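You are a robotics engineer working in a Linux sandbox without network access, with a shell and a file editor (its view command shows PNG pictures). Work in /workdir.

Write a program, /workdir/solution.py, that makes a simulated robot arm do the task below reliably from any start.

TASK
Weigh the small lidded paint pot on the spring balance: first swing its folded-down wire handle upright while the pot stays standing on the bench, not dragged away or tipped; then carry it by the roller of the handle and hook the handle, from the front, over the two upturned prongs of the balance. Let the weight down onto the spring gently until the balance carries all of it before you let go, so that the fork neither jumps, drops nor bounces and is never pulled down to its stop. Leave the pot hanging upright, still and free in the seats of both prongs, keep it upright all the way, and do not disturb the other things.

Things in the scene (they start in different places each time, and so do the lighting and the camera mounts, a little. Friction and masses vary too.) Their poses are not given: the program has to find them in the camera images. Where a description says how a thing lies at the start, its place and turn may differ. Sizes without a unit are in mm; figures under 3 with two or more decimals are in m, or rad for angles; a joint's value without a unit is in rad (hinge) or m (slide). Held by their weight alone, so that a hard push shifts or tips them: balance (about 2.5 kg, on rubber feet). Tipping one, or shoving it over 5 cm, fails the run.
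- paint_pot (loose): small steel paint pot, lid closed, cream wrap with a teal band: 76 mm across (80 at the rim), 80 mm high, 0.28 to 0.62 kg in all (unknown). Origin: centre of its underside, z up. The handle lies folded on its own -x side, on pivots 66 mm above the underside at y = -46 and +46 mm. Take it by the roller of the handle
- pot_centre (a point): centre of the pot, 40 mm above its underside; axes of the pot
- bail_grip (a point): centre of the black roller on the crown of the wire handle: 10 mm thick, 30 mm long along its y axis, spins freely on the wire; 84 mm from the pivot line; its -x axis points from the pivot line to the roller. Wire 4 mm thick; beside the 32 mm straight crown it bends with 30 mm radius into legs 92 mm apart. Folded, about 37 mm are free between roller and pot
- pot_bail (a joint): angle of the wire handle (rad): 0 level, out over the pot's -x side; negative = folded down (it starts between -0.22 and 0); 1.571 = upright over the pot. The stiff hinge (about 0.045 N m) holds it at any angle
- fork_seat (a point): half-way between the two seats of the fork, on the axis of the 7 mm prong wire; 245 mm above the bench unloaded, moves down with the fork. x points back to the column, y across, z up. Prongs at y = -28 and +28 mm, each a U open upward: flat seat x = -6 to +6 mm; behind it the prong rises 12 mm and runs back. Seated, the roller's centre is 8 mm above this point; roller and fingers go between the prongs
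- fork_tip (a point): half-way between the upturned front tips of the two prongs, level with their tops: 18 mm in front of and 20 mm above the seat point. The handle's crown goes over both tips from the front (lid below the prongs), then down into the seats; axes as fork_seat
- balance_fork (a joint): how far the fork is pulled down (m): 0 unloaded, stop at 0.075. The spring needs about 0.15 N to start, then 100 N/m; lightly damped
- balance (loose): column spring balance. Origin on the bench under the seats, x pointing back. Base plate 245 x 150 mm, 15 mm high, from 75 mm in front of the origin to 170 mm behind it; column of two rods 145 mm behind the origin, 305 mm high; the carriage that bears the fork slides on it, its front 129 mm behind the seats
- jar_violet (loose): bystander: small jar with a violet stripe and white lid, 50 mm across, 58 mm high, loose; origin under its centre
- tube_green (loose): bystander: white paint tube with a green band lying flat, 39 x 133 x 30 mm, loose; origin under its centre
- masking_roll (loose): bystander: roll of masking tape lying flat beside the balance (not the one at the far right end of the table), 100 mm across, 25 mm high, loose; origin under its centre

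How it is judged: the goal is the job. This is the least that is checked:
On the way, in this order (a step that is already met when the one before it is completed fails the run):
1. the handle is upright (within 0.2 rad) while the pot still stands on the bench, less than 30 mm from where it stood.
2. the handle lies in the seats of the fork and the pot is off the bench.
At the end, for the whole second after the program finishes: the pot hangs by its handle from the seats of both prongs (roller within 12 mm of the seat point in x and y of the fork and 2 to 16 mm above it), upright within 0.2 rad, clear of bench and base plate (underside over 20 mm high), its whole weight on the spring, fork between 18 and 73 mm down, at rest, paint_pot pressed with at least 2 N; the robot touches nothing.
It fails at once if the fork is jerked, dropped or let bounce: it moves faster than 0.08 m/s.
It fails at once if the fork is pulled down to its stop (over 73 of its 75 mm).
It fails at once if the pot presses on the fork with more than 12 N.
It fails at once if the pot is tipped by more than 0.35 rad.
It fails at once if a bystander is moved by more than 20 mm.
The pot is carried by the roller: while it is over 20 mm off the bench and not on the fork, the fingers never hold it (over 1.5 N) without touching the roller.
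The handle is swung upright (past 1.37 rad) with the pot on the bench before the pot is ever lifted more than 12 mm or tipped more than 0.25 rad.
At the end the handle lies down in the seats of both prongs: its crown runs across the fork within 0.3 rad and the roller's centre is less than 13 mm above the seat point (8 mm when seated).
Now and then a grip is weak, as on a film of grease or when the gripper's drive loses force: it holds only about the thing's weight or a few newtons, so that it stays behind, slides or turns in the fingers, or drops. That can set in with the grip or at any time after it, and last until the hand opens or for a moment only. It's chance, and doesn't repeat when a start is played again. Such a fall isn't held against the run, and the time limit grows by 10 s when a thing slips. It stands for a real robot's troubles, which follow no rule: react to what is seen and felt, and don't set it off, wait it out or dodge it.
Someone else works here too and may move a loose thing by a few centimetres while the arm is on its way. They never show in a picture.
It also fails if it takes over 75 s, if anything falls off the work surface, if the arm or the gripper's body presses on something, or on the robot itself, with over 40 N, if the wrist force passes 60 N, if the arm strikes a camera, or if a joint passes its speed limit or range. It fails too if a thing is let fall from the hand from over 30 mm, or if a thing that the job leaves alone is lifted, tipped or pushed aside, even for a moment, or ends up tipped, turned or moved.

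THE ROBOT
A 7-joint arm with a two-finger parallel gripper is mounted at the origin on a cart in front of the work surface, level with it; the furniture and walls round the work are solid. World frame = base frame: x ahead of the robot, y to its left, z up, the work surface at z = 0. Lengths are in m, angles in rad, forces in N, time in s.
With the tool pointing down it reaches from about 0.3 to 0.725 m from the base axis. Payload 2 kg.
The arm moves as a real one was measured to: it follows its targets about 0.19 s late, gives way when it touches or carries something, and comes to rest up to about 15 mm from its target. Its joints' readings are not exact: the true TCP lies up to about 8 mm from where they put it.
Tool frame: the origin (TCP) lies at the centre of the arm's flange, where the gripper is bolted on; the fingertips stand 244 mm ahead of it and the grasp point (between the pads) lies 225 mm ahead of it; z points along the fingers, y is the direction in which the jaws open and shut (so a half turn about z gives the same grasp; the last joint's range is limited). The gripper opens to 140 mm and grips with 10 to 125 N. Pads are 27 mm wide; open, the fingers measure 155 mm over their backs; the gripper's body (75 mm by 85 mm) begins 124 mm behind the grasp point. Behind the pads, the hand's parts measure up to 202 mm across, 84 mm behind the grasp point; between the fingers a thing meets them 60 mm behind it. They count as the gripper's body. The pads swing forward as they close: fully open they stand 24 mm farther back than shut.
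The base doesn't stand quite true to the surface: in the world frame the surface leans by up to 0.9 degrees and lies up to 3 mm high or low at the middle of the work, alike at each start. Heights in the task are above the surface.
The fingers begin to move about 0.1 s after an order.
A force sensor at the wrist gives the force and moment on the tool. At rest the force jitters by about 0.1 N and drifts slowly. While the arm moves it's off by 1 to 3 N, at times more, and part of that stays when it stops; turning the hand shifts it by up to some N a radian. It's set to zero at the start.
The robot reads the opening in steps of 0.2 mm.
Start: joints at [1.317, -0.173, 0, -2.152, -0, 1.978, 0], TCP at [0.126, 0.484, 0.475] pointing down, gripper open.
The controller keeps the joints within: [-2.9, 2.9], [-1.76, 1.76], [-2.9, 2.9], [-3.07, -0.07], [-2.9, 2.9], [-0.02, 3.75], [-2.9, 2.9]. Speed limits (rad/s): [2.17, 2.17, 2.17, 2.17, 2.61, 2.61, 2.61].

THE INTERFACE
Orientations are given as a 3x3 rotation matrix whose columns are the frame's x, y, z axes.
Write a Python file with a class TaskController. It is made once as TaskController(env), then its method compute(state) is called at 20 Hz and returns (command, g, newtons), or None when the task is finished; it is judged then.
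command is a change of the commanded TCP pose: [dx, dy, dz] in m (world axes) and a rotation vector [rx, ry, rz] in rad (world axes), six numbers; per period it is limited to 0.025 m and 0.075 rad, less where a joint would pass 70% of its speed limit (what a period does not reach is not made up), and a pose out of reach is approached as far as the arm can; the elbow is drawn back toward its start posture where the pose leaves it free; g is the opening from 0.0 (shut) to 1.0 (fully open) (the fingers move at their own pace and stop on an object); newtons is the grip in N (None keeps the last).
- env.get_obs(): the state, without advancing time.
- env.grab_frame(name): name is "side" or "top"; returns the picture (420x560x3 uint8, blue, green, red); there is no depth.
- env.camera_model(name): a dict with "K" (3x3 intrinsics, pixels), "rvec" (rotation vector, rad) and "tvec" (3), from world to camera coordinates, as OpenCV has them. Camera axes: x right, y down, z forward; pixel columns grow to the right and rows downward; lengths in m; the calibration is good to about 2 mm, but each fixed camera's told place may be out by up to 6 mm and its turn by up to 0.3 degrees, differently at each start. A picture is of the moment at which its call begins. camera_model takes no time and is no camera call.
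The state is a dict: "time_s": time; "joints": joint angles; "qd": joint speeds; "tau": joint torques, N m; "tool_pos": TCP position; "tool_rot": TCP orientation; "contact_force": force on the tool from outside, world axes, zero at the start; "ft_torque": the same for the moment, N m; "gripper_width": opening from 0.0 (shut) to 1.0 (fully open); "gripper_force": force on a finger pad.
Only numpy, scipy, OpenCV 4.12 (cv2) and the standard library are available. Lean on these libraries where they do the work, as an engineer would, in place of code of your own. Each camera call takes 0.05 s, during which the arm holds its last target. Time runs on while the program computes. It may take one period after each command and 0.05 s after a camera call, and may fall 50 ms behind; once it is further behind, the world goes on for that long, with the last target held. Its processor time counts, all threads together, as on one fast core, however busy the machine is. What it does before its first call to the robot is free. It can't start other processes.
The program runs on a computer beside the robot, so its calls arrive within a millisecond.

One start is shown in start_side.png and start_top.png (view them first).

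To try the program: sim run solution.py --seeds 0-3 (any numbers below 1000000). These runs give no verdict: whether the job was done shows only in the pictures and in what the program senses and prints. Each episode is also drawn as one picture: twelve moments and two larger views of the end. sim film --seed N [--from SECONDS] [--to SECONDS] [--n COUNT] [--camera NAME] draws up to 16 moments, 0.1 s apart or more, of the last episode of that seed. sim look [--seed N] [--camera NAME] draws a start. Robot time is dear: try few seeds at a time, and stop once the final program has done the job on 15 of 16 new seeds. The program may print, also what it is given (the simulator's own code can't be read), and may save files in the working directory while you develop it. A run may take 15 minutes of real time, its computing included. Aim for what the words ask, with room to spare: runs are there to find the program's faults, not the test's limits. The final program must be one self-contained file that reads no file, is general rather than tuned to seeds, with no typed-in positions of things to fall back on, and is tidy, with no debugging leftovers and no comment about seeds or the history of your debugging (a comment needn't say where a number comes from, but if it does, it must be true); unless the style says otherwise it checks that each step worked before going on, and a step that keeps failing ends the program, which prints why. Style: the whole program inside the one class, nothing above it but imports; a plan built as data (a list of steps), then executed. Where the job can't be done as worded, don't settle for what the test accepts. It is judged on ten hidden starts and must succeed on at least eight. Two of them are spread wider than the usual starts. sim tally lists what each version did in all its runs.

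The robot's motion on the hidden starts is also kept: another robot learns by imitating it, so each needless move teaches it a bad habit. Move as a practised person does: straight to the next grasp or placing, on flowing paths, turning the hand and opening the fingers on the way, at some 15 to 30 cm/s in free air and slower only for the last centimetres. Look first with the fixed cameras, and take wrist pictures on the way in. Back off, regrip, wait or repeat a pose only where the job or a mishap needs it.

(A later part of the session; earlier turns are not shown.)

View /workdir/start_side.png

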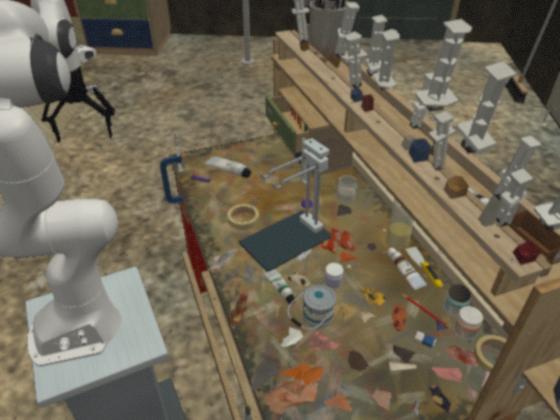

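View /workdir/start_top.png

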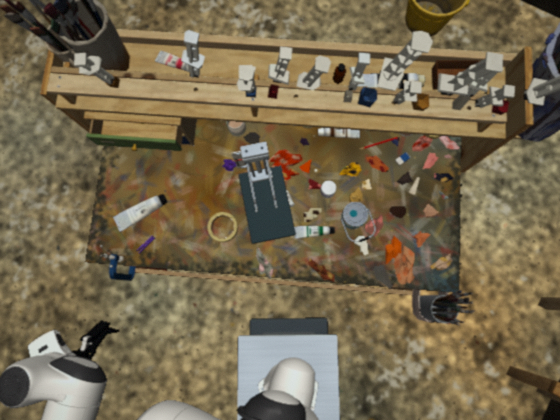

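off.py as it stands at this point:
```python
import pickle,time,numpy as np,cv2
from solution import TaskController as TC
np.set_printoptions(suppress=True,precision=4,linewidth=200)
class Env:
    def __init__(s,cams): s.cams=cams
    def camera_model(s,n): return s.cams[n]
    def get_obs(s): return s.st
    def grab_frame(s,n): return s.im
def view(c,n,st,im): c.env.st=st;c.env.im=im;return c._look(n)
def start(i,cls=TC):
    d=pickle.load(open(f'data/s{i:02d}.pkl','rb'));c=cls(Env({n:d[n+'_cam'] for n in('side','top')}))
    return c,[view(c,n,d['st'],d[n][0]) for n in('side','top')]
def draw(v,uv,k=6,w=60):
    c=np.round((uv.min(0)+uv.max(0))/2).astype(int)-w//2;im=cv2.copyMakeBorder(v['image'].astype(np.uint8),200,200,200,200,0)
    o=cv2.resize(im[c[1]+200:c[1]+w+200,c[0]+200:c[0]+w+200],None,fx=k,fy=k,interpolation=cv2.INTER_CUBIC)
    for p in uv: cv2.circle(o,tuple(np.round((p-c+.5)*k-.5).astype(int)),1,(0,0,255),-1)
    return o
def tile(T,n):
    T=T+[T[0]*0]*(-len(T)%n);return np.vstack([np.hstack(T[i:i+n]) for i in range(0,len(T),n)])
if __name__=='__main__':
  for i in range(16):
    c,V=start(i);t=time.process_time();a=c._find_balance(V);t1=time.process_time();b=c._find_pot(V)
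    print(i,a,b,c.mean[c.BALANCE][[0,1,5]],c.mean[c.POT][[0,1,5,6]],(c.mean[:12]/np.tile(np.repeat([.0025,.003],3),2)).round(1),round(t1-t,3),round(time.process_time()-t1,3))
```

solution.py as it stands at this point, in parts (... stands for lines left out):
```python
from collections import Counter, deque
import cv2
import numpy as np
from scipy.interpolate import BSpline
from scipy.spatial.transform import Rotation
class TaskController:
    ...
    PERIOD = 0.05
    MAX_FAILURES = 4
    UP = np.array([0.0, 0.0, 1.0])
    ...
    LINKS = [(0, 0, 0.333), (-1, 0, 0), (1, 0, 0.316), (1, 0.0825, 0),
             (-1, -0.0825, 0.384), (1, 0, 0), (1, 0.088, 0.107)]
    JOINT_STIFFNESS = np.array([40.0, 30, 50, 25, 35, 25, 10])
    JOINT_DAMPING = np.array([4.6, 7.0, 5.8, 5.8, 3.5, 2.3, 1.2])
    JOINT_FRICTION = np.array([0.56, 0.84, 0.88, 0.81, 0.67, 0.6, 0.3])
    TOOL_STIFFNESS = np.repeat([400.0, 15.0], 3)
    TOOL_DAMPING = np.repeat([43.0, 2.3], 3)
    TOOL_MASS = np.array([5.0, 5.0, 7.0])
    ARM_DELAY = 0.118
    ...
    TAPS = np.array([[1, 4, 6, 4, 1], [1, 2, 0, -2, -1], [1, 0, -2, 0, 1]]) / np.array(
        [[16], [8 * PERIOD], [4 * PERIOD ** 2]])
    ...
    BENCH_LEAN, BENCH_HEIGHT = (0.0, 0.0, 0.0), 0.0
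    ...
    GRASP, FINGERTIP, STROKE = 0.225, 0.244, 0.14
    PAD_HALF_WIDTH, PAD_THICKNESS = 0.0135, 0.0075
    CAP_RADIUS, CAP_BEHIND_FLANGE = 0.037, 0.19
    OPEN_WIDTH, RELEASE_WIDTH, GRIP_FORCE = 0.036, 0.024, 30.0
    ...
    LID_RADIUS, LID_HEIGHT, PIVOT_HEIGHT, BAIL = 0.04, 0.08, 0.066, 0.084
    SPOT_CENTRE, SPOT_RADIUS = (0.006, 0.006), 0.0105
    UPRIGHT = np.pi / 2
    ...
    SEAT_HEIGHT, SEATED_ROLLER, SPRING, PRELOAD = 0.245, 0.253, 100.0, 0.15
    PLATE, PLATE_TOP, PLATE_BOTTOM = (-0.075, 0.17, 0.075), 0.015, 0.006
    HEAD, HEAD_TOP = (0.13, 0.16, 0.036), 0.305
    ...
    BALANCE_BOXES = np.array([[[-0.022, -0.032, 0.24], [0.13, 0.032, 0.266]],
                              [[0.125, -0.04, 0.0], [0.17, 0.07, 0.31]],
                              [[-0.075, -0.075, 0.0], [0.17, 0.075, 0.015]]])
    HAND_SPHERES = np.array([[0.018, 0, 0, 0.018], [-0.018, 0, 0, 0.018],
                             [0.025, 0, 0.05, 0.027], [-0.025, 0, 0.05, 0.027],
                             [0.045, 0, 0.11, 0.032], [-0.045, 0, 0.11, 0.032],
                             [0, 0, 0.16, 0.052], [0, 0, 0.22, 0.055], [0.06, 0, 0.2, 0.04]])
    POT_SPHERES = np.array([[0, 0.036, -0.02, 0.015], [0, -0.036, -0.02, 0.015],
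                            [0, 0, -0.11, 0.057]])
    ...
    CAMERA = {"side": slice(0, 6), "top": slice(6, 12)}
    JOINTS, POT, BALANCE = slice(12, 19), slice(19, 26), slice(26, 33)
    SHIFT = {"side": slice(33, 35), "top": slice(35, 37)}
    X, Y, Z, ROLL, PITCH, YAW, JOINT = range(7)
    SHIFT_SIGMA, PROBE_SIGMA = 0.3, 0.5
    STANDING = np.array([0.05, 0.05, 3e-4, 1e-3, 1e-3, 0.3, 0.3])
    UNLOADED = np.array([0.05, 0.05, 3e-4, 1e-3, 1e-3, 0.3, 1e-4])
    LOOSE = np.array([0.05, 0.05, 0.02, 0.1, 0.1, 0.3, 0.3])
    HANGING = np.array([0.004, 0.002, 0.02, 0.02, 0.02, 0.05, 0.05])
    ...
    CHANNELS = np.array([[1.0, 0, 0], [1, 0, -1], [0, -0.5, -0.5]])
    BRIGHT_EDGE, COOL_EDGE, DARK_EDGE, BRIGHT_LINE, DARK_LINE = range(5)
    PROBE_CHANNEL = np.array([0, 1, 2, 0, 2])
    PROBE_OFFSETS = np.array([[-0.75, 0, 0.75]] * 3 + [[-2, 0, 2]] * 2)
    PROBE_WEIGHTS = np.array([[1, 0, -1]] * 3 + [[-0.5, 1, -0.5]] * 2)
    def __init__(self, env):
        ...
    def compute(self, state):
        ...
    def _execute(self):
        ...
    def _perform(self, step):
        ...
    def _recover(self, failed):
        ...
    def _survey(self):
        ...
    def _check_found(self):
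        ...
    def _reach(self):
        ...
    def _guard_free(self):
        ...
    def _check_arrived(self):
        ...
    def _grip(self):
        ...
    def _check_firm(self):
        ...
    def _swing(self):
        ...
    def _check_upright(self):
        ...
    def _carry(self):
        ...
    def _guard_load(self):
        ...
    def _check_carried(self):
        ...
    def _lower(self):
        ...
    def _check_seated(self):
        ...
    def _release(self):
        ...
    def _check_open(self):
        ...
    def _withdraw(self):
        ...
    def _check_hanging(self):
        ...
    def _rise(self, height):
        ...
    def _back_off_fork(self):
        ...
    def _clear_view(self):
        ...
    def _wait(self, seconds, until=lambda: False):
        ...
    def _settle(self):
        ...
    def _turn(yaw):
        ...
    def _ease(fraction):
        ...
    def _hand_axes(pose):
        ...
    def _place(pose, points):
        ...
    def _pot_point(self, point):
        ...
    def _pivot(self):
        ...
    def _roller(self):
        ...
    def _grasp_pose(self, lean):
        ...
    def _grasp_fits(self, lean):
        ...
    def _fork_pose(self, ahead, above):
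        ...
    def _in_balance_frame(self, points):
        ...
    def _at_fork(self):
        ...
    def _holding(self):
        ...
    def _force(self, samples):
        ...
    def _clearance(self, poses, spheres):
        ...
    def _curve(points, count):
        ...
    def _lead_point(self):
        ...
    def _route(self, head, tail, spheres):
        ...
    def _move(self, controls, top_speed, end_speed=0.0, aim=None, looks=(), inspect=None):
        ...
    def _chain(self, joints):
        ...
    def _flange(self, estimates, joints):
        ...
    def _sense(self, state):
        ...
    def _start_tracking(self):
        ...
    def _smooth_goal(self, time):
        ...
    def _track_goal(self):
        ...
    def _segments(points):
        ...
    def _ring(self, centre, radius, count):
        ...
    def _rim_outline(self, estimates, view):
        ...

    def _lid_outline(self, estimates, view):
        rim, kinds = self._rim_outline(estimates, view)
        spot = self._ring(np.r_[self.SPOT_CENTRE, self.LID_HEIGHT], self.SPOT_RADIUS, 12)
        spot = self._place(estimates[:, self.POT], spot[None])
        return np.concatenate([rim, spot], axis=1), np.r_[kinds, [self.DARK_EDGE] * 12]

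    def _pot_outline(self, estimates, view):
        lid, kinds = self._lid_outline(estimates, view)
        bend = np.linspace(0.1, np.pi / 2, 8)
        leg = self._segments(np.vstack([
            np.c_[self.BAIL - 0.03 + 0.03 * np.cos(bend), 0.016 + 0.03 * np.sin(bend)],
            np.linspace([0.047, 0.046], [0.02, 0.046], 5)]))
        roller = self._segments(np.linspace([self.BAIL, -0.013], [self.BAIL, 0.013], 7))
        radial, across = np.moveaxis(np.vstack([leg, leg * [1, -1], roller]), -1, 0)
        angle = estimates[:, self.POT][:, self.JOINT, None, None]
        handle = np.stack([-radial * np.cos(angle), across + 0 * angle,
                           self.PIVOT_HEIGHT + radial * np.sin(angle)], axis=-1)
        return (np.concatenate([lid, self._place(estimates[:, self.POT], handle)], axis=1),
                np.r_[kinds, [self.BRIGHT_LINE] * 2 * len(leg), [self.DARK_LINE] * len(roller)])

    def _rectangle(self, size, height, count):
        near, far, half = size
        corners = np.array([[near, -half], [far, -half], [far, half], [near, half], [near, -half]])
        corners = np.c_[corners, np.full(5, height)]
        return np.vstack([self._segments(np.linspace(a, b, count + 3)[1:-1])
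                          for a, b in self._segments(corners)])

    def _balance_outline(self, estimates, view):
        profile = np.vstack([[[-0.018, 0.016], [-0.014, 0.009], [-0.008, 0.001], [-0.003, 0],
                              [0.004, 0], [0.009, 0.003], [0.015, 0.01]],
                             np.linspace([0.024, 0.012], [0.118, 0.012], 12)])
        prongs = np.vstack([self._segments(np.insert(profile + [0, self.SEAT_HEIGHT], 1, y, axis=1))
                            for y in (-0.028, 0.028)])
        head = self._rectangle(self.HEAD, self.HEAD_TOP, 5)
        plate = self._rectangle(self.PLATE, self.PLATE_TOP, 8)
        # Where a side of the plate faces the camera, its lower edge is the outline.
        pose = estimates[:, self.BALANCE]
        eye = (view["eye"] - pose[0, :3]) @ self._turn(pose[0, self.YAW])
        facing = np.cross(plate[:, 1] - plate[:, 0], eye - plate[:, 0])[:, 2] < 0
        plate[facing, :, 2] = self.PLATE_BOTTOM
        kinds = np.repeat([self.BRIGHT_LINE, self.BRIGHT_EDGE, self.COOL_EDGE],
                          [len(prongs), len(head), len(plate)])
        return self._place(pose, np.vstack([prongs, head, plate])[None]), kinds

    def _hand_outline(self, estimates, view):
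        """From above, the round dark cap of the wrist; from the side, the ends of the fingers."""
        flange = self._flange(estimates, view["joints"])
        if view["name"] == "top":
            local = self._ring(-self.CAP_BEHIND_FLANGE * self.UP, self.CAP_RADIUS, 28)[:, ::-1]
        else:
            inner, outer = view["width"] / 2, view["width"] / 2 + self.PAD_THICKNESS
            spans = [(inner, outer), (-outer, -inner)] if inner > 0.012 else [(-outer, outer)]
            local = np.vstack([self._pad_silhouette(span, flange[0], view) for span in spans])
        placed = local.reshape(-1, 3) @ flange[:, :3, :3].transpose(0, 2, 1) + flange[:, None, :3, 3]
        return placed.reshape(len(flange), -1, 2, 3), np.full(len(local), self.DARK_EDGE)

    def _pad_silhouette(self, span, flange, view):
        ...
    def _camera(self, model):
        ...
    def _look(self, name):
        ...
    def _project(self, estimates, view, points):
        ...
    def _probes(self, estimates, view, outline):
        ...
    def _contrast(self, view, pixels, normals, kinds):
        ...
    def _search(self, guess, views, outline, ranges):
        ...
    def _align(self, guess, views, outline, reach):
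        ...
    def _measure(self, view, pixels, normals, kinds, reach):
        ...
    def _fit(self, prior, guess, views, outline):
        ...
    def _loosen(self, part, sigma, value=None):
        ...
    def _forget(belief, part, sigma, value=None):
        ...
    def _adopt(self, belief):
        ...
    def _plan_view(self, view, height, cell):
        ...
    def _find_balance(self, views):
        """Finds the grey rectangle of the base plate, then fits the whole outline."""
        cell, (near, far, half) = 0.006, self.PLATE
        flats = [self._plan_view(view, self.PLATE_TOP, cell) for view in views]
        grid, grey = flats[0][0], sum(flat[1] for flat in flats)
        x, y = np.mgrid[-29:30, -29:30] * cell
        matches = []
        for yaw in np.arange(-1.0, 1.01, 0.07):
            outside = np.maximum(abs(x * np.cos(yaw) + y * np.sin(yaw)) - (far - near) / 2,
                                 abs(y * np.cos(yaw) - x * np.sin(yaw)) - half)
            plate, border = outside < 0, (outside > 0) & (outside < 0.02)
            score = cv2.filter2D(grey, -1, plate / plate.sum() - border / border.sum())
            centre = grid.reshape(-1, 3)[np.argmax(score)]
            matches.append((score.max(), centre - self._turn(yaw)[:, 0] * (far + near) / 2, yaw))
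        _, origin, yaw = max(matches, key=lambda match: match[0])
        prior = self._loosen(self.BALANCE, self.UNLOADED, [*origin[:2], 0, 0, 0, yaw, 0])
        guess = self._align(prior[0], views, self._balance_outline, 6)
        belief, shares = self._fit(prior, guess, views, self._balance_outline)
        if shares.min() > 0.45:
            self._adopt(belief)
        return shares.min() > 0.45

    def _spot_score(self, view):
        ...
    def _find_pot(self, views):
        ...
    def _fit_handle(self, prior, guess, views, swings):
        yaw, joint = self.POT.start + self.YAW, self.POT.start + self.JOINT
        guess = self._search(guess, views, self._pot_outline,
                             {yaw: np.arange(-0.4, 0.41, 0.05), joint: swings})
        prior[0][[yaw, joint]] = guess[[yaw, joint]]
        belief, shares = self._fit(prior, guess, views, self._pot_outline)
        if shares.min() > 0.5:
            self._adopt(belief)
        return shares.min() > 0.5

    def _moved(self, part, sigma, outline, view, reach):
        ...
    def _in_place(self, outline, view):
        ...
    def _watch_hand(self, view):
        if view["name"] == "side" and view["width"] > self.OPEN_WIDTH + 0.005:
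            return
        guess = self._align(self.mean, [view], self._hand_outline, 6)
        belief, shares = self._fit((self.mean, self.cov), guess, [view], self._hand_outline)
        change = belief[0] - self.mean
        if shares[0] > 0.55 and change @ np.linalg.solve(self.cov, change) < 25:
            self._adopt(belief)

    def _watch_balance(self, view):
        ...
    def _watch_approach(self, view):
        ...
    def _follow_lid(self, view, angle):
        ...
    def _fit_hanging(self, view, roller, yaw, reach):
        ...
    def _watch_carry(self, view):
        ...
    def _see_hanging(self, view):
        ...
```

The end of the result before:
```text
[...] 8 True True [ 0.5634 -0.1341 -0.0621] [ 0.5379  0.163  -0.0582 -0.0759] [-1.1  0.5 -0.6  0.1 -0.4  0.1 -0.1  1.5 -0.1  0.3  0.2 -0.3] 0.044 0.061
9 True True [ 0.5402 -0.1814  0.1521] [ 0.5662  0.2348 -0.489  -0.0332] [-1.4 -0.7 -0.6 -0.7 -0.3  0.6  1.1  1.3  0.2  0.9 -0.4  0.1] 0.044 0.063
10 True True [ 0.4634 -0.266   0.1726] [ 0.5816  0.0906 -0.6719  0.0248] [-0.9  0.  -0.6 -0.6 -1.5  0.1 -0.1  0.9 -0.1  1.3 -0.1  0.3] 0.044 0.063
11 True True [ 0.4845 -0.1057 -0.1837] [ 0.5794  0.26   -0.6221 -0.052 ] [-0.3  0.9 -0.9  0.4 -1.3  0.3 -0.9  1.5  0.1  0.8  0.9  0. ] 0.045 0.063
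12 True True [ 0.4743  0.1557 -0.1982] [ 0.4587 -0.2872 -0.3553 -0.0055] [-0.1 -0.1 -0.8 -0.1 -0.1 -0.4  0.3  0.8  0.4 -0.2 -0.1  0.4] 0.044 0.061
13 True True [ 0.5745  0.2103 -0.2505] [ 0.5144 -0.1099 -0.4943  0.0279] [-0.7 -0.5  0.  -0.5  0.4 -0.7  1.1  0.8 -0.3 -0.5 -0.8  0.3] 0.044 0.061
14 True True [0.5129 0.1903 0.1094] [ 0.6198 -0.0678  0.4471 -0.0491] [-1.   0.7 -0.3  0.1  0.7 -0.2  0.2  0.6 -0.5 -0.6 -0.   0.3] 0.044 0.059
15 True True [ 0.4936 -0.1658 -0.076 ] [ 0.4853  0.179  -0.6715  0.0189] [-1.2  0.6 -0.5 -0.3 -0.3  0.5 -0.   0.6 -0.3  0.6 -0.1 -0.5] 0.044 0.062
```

```bash
cd /workdir; cat > calib.py <<'E'
from off import *
import glob,sys
def setp(p):
    TC.BENCH_LEAN=(p[0],p[1],0.);TC.BENCH_HEIGHT=p[2];TC.HEAD=tuple(p[3:6]);TC.HEAD_TOP=p[6];TC.PLATE_BOTTOM=p[7];TC.SPOT_CENTRE=tuple(p[8:10]);TC.SPOT_RADIUS=p[10];TC.LID_RADIUS=p[11]
    TC.CAP_RADIUS,TC.CAP_BEHIND_FLANGE,TC.FINGERTIP,TC.PAD_THICKNESS,TC.LID_HEIGHT=p[12:17]
names='leanx leany h hx0 hx1 hw htop pbot sx sy sr lr capr capd tip thick lidh'.split()
p=np.array([*TC.BENCH_LEAN[:2],TC.BENCH_HEIGHT,*TC.HEAD,TC.HEAD_TOP,TC.PLATE_BOTTOM,*TC.SPOT_CENTRE,TC.SPOT_RADIUS,TC.LID_RADIUS,TC.CAP_RADIUS,TC.CAP_BEHIND_FLANGE,TC.FINGERTIP,TC.PAD_THICKNESS,TC.LID_HEIGHT])
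S=np.array([.01,.01,.006]+[.002]*9+[.004,.02,.001,.002,.0005]);p0=p.copy()
eps=[]
for i in range(16):
    d=pickle.load(open(f'data/s{i:02d}.pkl','rb'));eps.append(({n:d[n+'_cam'] for n in('side','top')},[(n,'',d['st'],d[n][0]) for n in('side','top')]))
for f in sys.argv[1:]:
    L,Fr,C=pickle.load(open(f,'rb'))[:3];eps.append((C,Fr))
for it in range(4):
    setp(p);H=np.diag(1/S**2);g=(p0-p)/S**2;T=[];Z=[]
    for C,Fr in eps:
        c=TC(Env(C));P0=c.cov.copy();V=[view(c,f[0],f[2],f[3]) for f in Fr];c._find_balance(V[:2]);c._find_pot(V[:2]);m0=np.r_[np.zeros(19),c.mean[19:33],np.zeros(4)];m0[[21,22,23,28,29,30,32]]=0
        obs=[(v,o) for v in V[:2] for o in('_balance_outline','_pot_outline')]
        for v in V[2:]:
            if v['name']=='side' and v['width']>.043:continue
            gs=c._align(c.mean,[v],c._hand_outline,6);b,sh=c._fit((c.mean,c.cov),gs,[v],c._hand_outline)
            if it==3:
                T.append(draw(v,c._probes(b[0][None],v,c._hand_outline)[0][0],5,44));cv2.putText(T[-1],'%.2f'%sh[0],(3,15),0,.5,(0,255,255))
            if sh[0]>.4:c._adopt(b);obs.append((v,'_hand_outline'))
        A=[];B=[];r=[];W=[];N=[]
        for k,(v,o) in enumerate(obs):
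            b,sh=c._fit((c.mean,c.cov),c._align(c.mean,[v],getattr(c,o),2),[v],getattr(c,o));x=c.mean.copy();x[33:]=b[0][33:]
            px,n,kinds=c._probes(x+np.vstack([np.zeros(37),1e-5*np.eye(37)]),v,getattr(c,o));n=n[0]
            off,tr=c._measure(v,px[0],n,kinds,2.);a=((px[1:]-px[0])*n).sum(-1).T/1e-5;bb=[]
            for e in np.eye(len(p)):
                setp(p+e*1e-6);c2=TC(Env(C));c2.mean=c.mean;v2=dict(v,**c2.cameras[v['name']]);q=c2._probes(x[None],v2,getattr(c2,o))[0][0]
                bb.append(((q-px[0])*n).sum(-1)/1e-6 if q.shape==px[0].shape else 0*off)
            setp(p);A.append(a[:,:33]);B.append(np.array(bb).T);r.append(off+a@(x-m0));W.append(tr/(1+(off/.8)**2)**2/.25)
            z=np.zeros((len(off),2*len(obs)));z[:,2*k:2*k+2]=n;N.append(z)
        A=np.c_[np.vstack(A),np.vstack(N)];B=np.vstack(B);r=np.hstack(r);W=np.hstack(W)
        Pi=np.diag(1/np.r_[np.diag(P0)[:33],[.09]*2*len(obs)]);Hi=np.linalg.inv(A.T*W@A+Pi);BA=B.T*W@A
        H+=B.T*W@B-BA@Hi@BA.T;g+=B.T@(W*r)-BA@Hi@(A.T@(W*r));z=Hi@(A.T@(W*r));Z.append(z[:19]/np.sqrt(np.diag(P0)[:19]))
        if it==3 and len(obs)>4: print('dq',z[12:19],'nuis rms',z[33:].std().round(2),z[33+8:].reshape(-1,2).round(1).tolist())
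    p=p+np.linalg.solve(H,g)
for n,a,b in zip(names,p,np.sqrt(np.diag(np.linalg.inv(H)))):print(n,round(a,5),round(b,5))
print(np.mean(Z,0).round(1),np.std(Z,0).round(1))
cv2.imwrite('z.png',tile(T[:64],8))
E
OMP_NUM_THREADS=1 python3 calib.py logs/exp1.pkl
```

View /workdir/z.png

```text
dq [ 0.0038  0.001   0.0034 -0.001   0.0019 -0.0016 -0.0003] nuis rms 0.1 [[-0.1, -0.3], [0.1, -0.2], [0.0, -0.1], [0.1, -0.0], [0.1, 0.1], [0.0, -0.0], [-0.1, 0.1], [-0.0, 0.2], [-0.2, 0.0], [-0.0, 0.1], [-0.1, 0.1]]
leanx -0.01035 0.00066
leany 0.00111 0.00087
h 0.00182 0.00094
hx0 0.12834 0.00025
hx1 0.16165 0.00025
hw 0.03737 0.0001
htop 0.30008 0.00019
pbot 0.00728 0.00038
sx 0.00401 0.00013
sy 0.00618 0.00015
sr 0.01083 8e-05
lr 0.04052 6e-05
capr 0.037 0.004
capd 0.19 0.02
tip 0.24393 0.00094
thick 0.00679 0.00013
lidh 0.07798 0.00027
[-0.  -0.1 -0.5 -0.5 -0.4 -0.1 -0.2 -0.3  0.1  0.3 -0.2  0.4  0.1  0.   0.1 -0.   0.  -0.  -0. ] [0.4 0.6 0.4 0.4 0.6 0.5 0.5 0.5 0.4 0.5 0.5 0.5 0.3 0.1 0.3 0.1 0.1 0.1 0. ]
```

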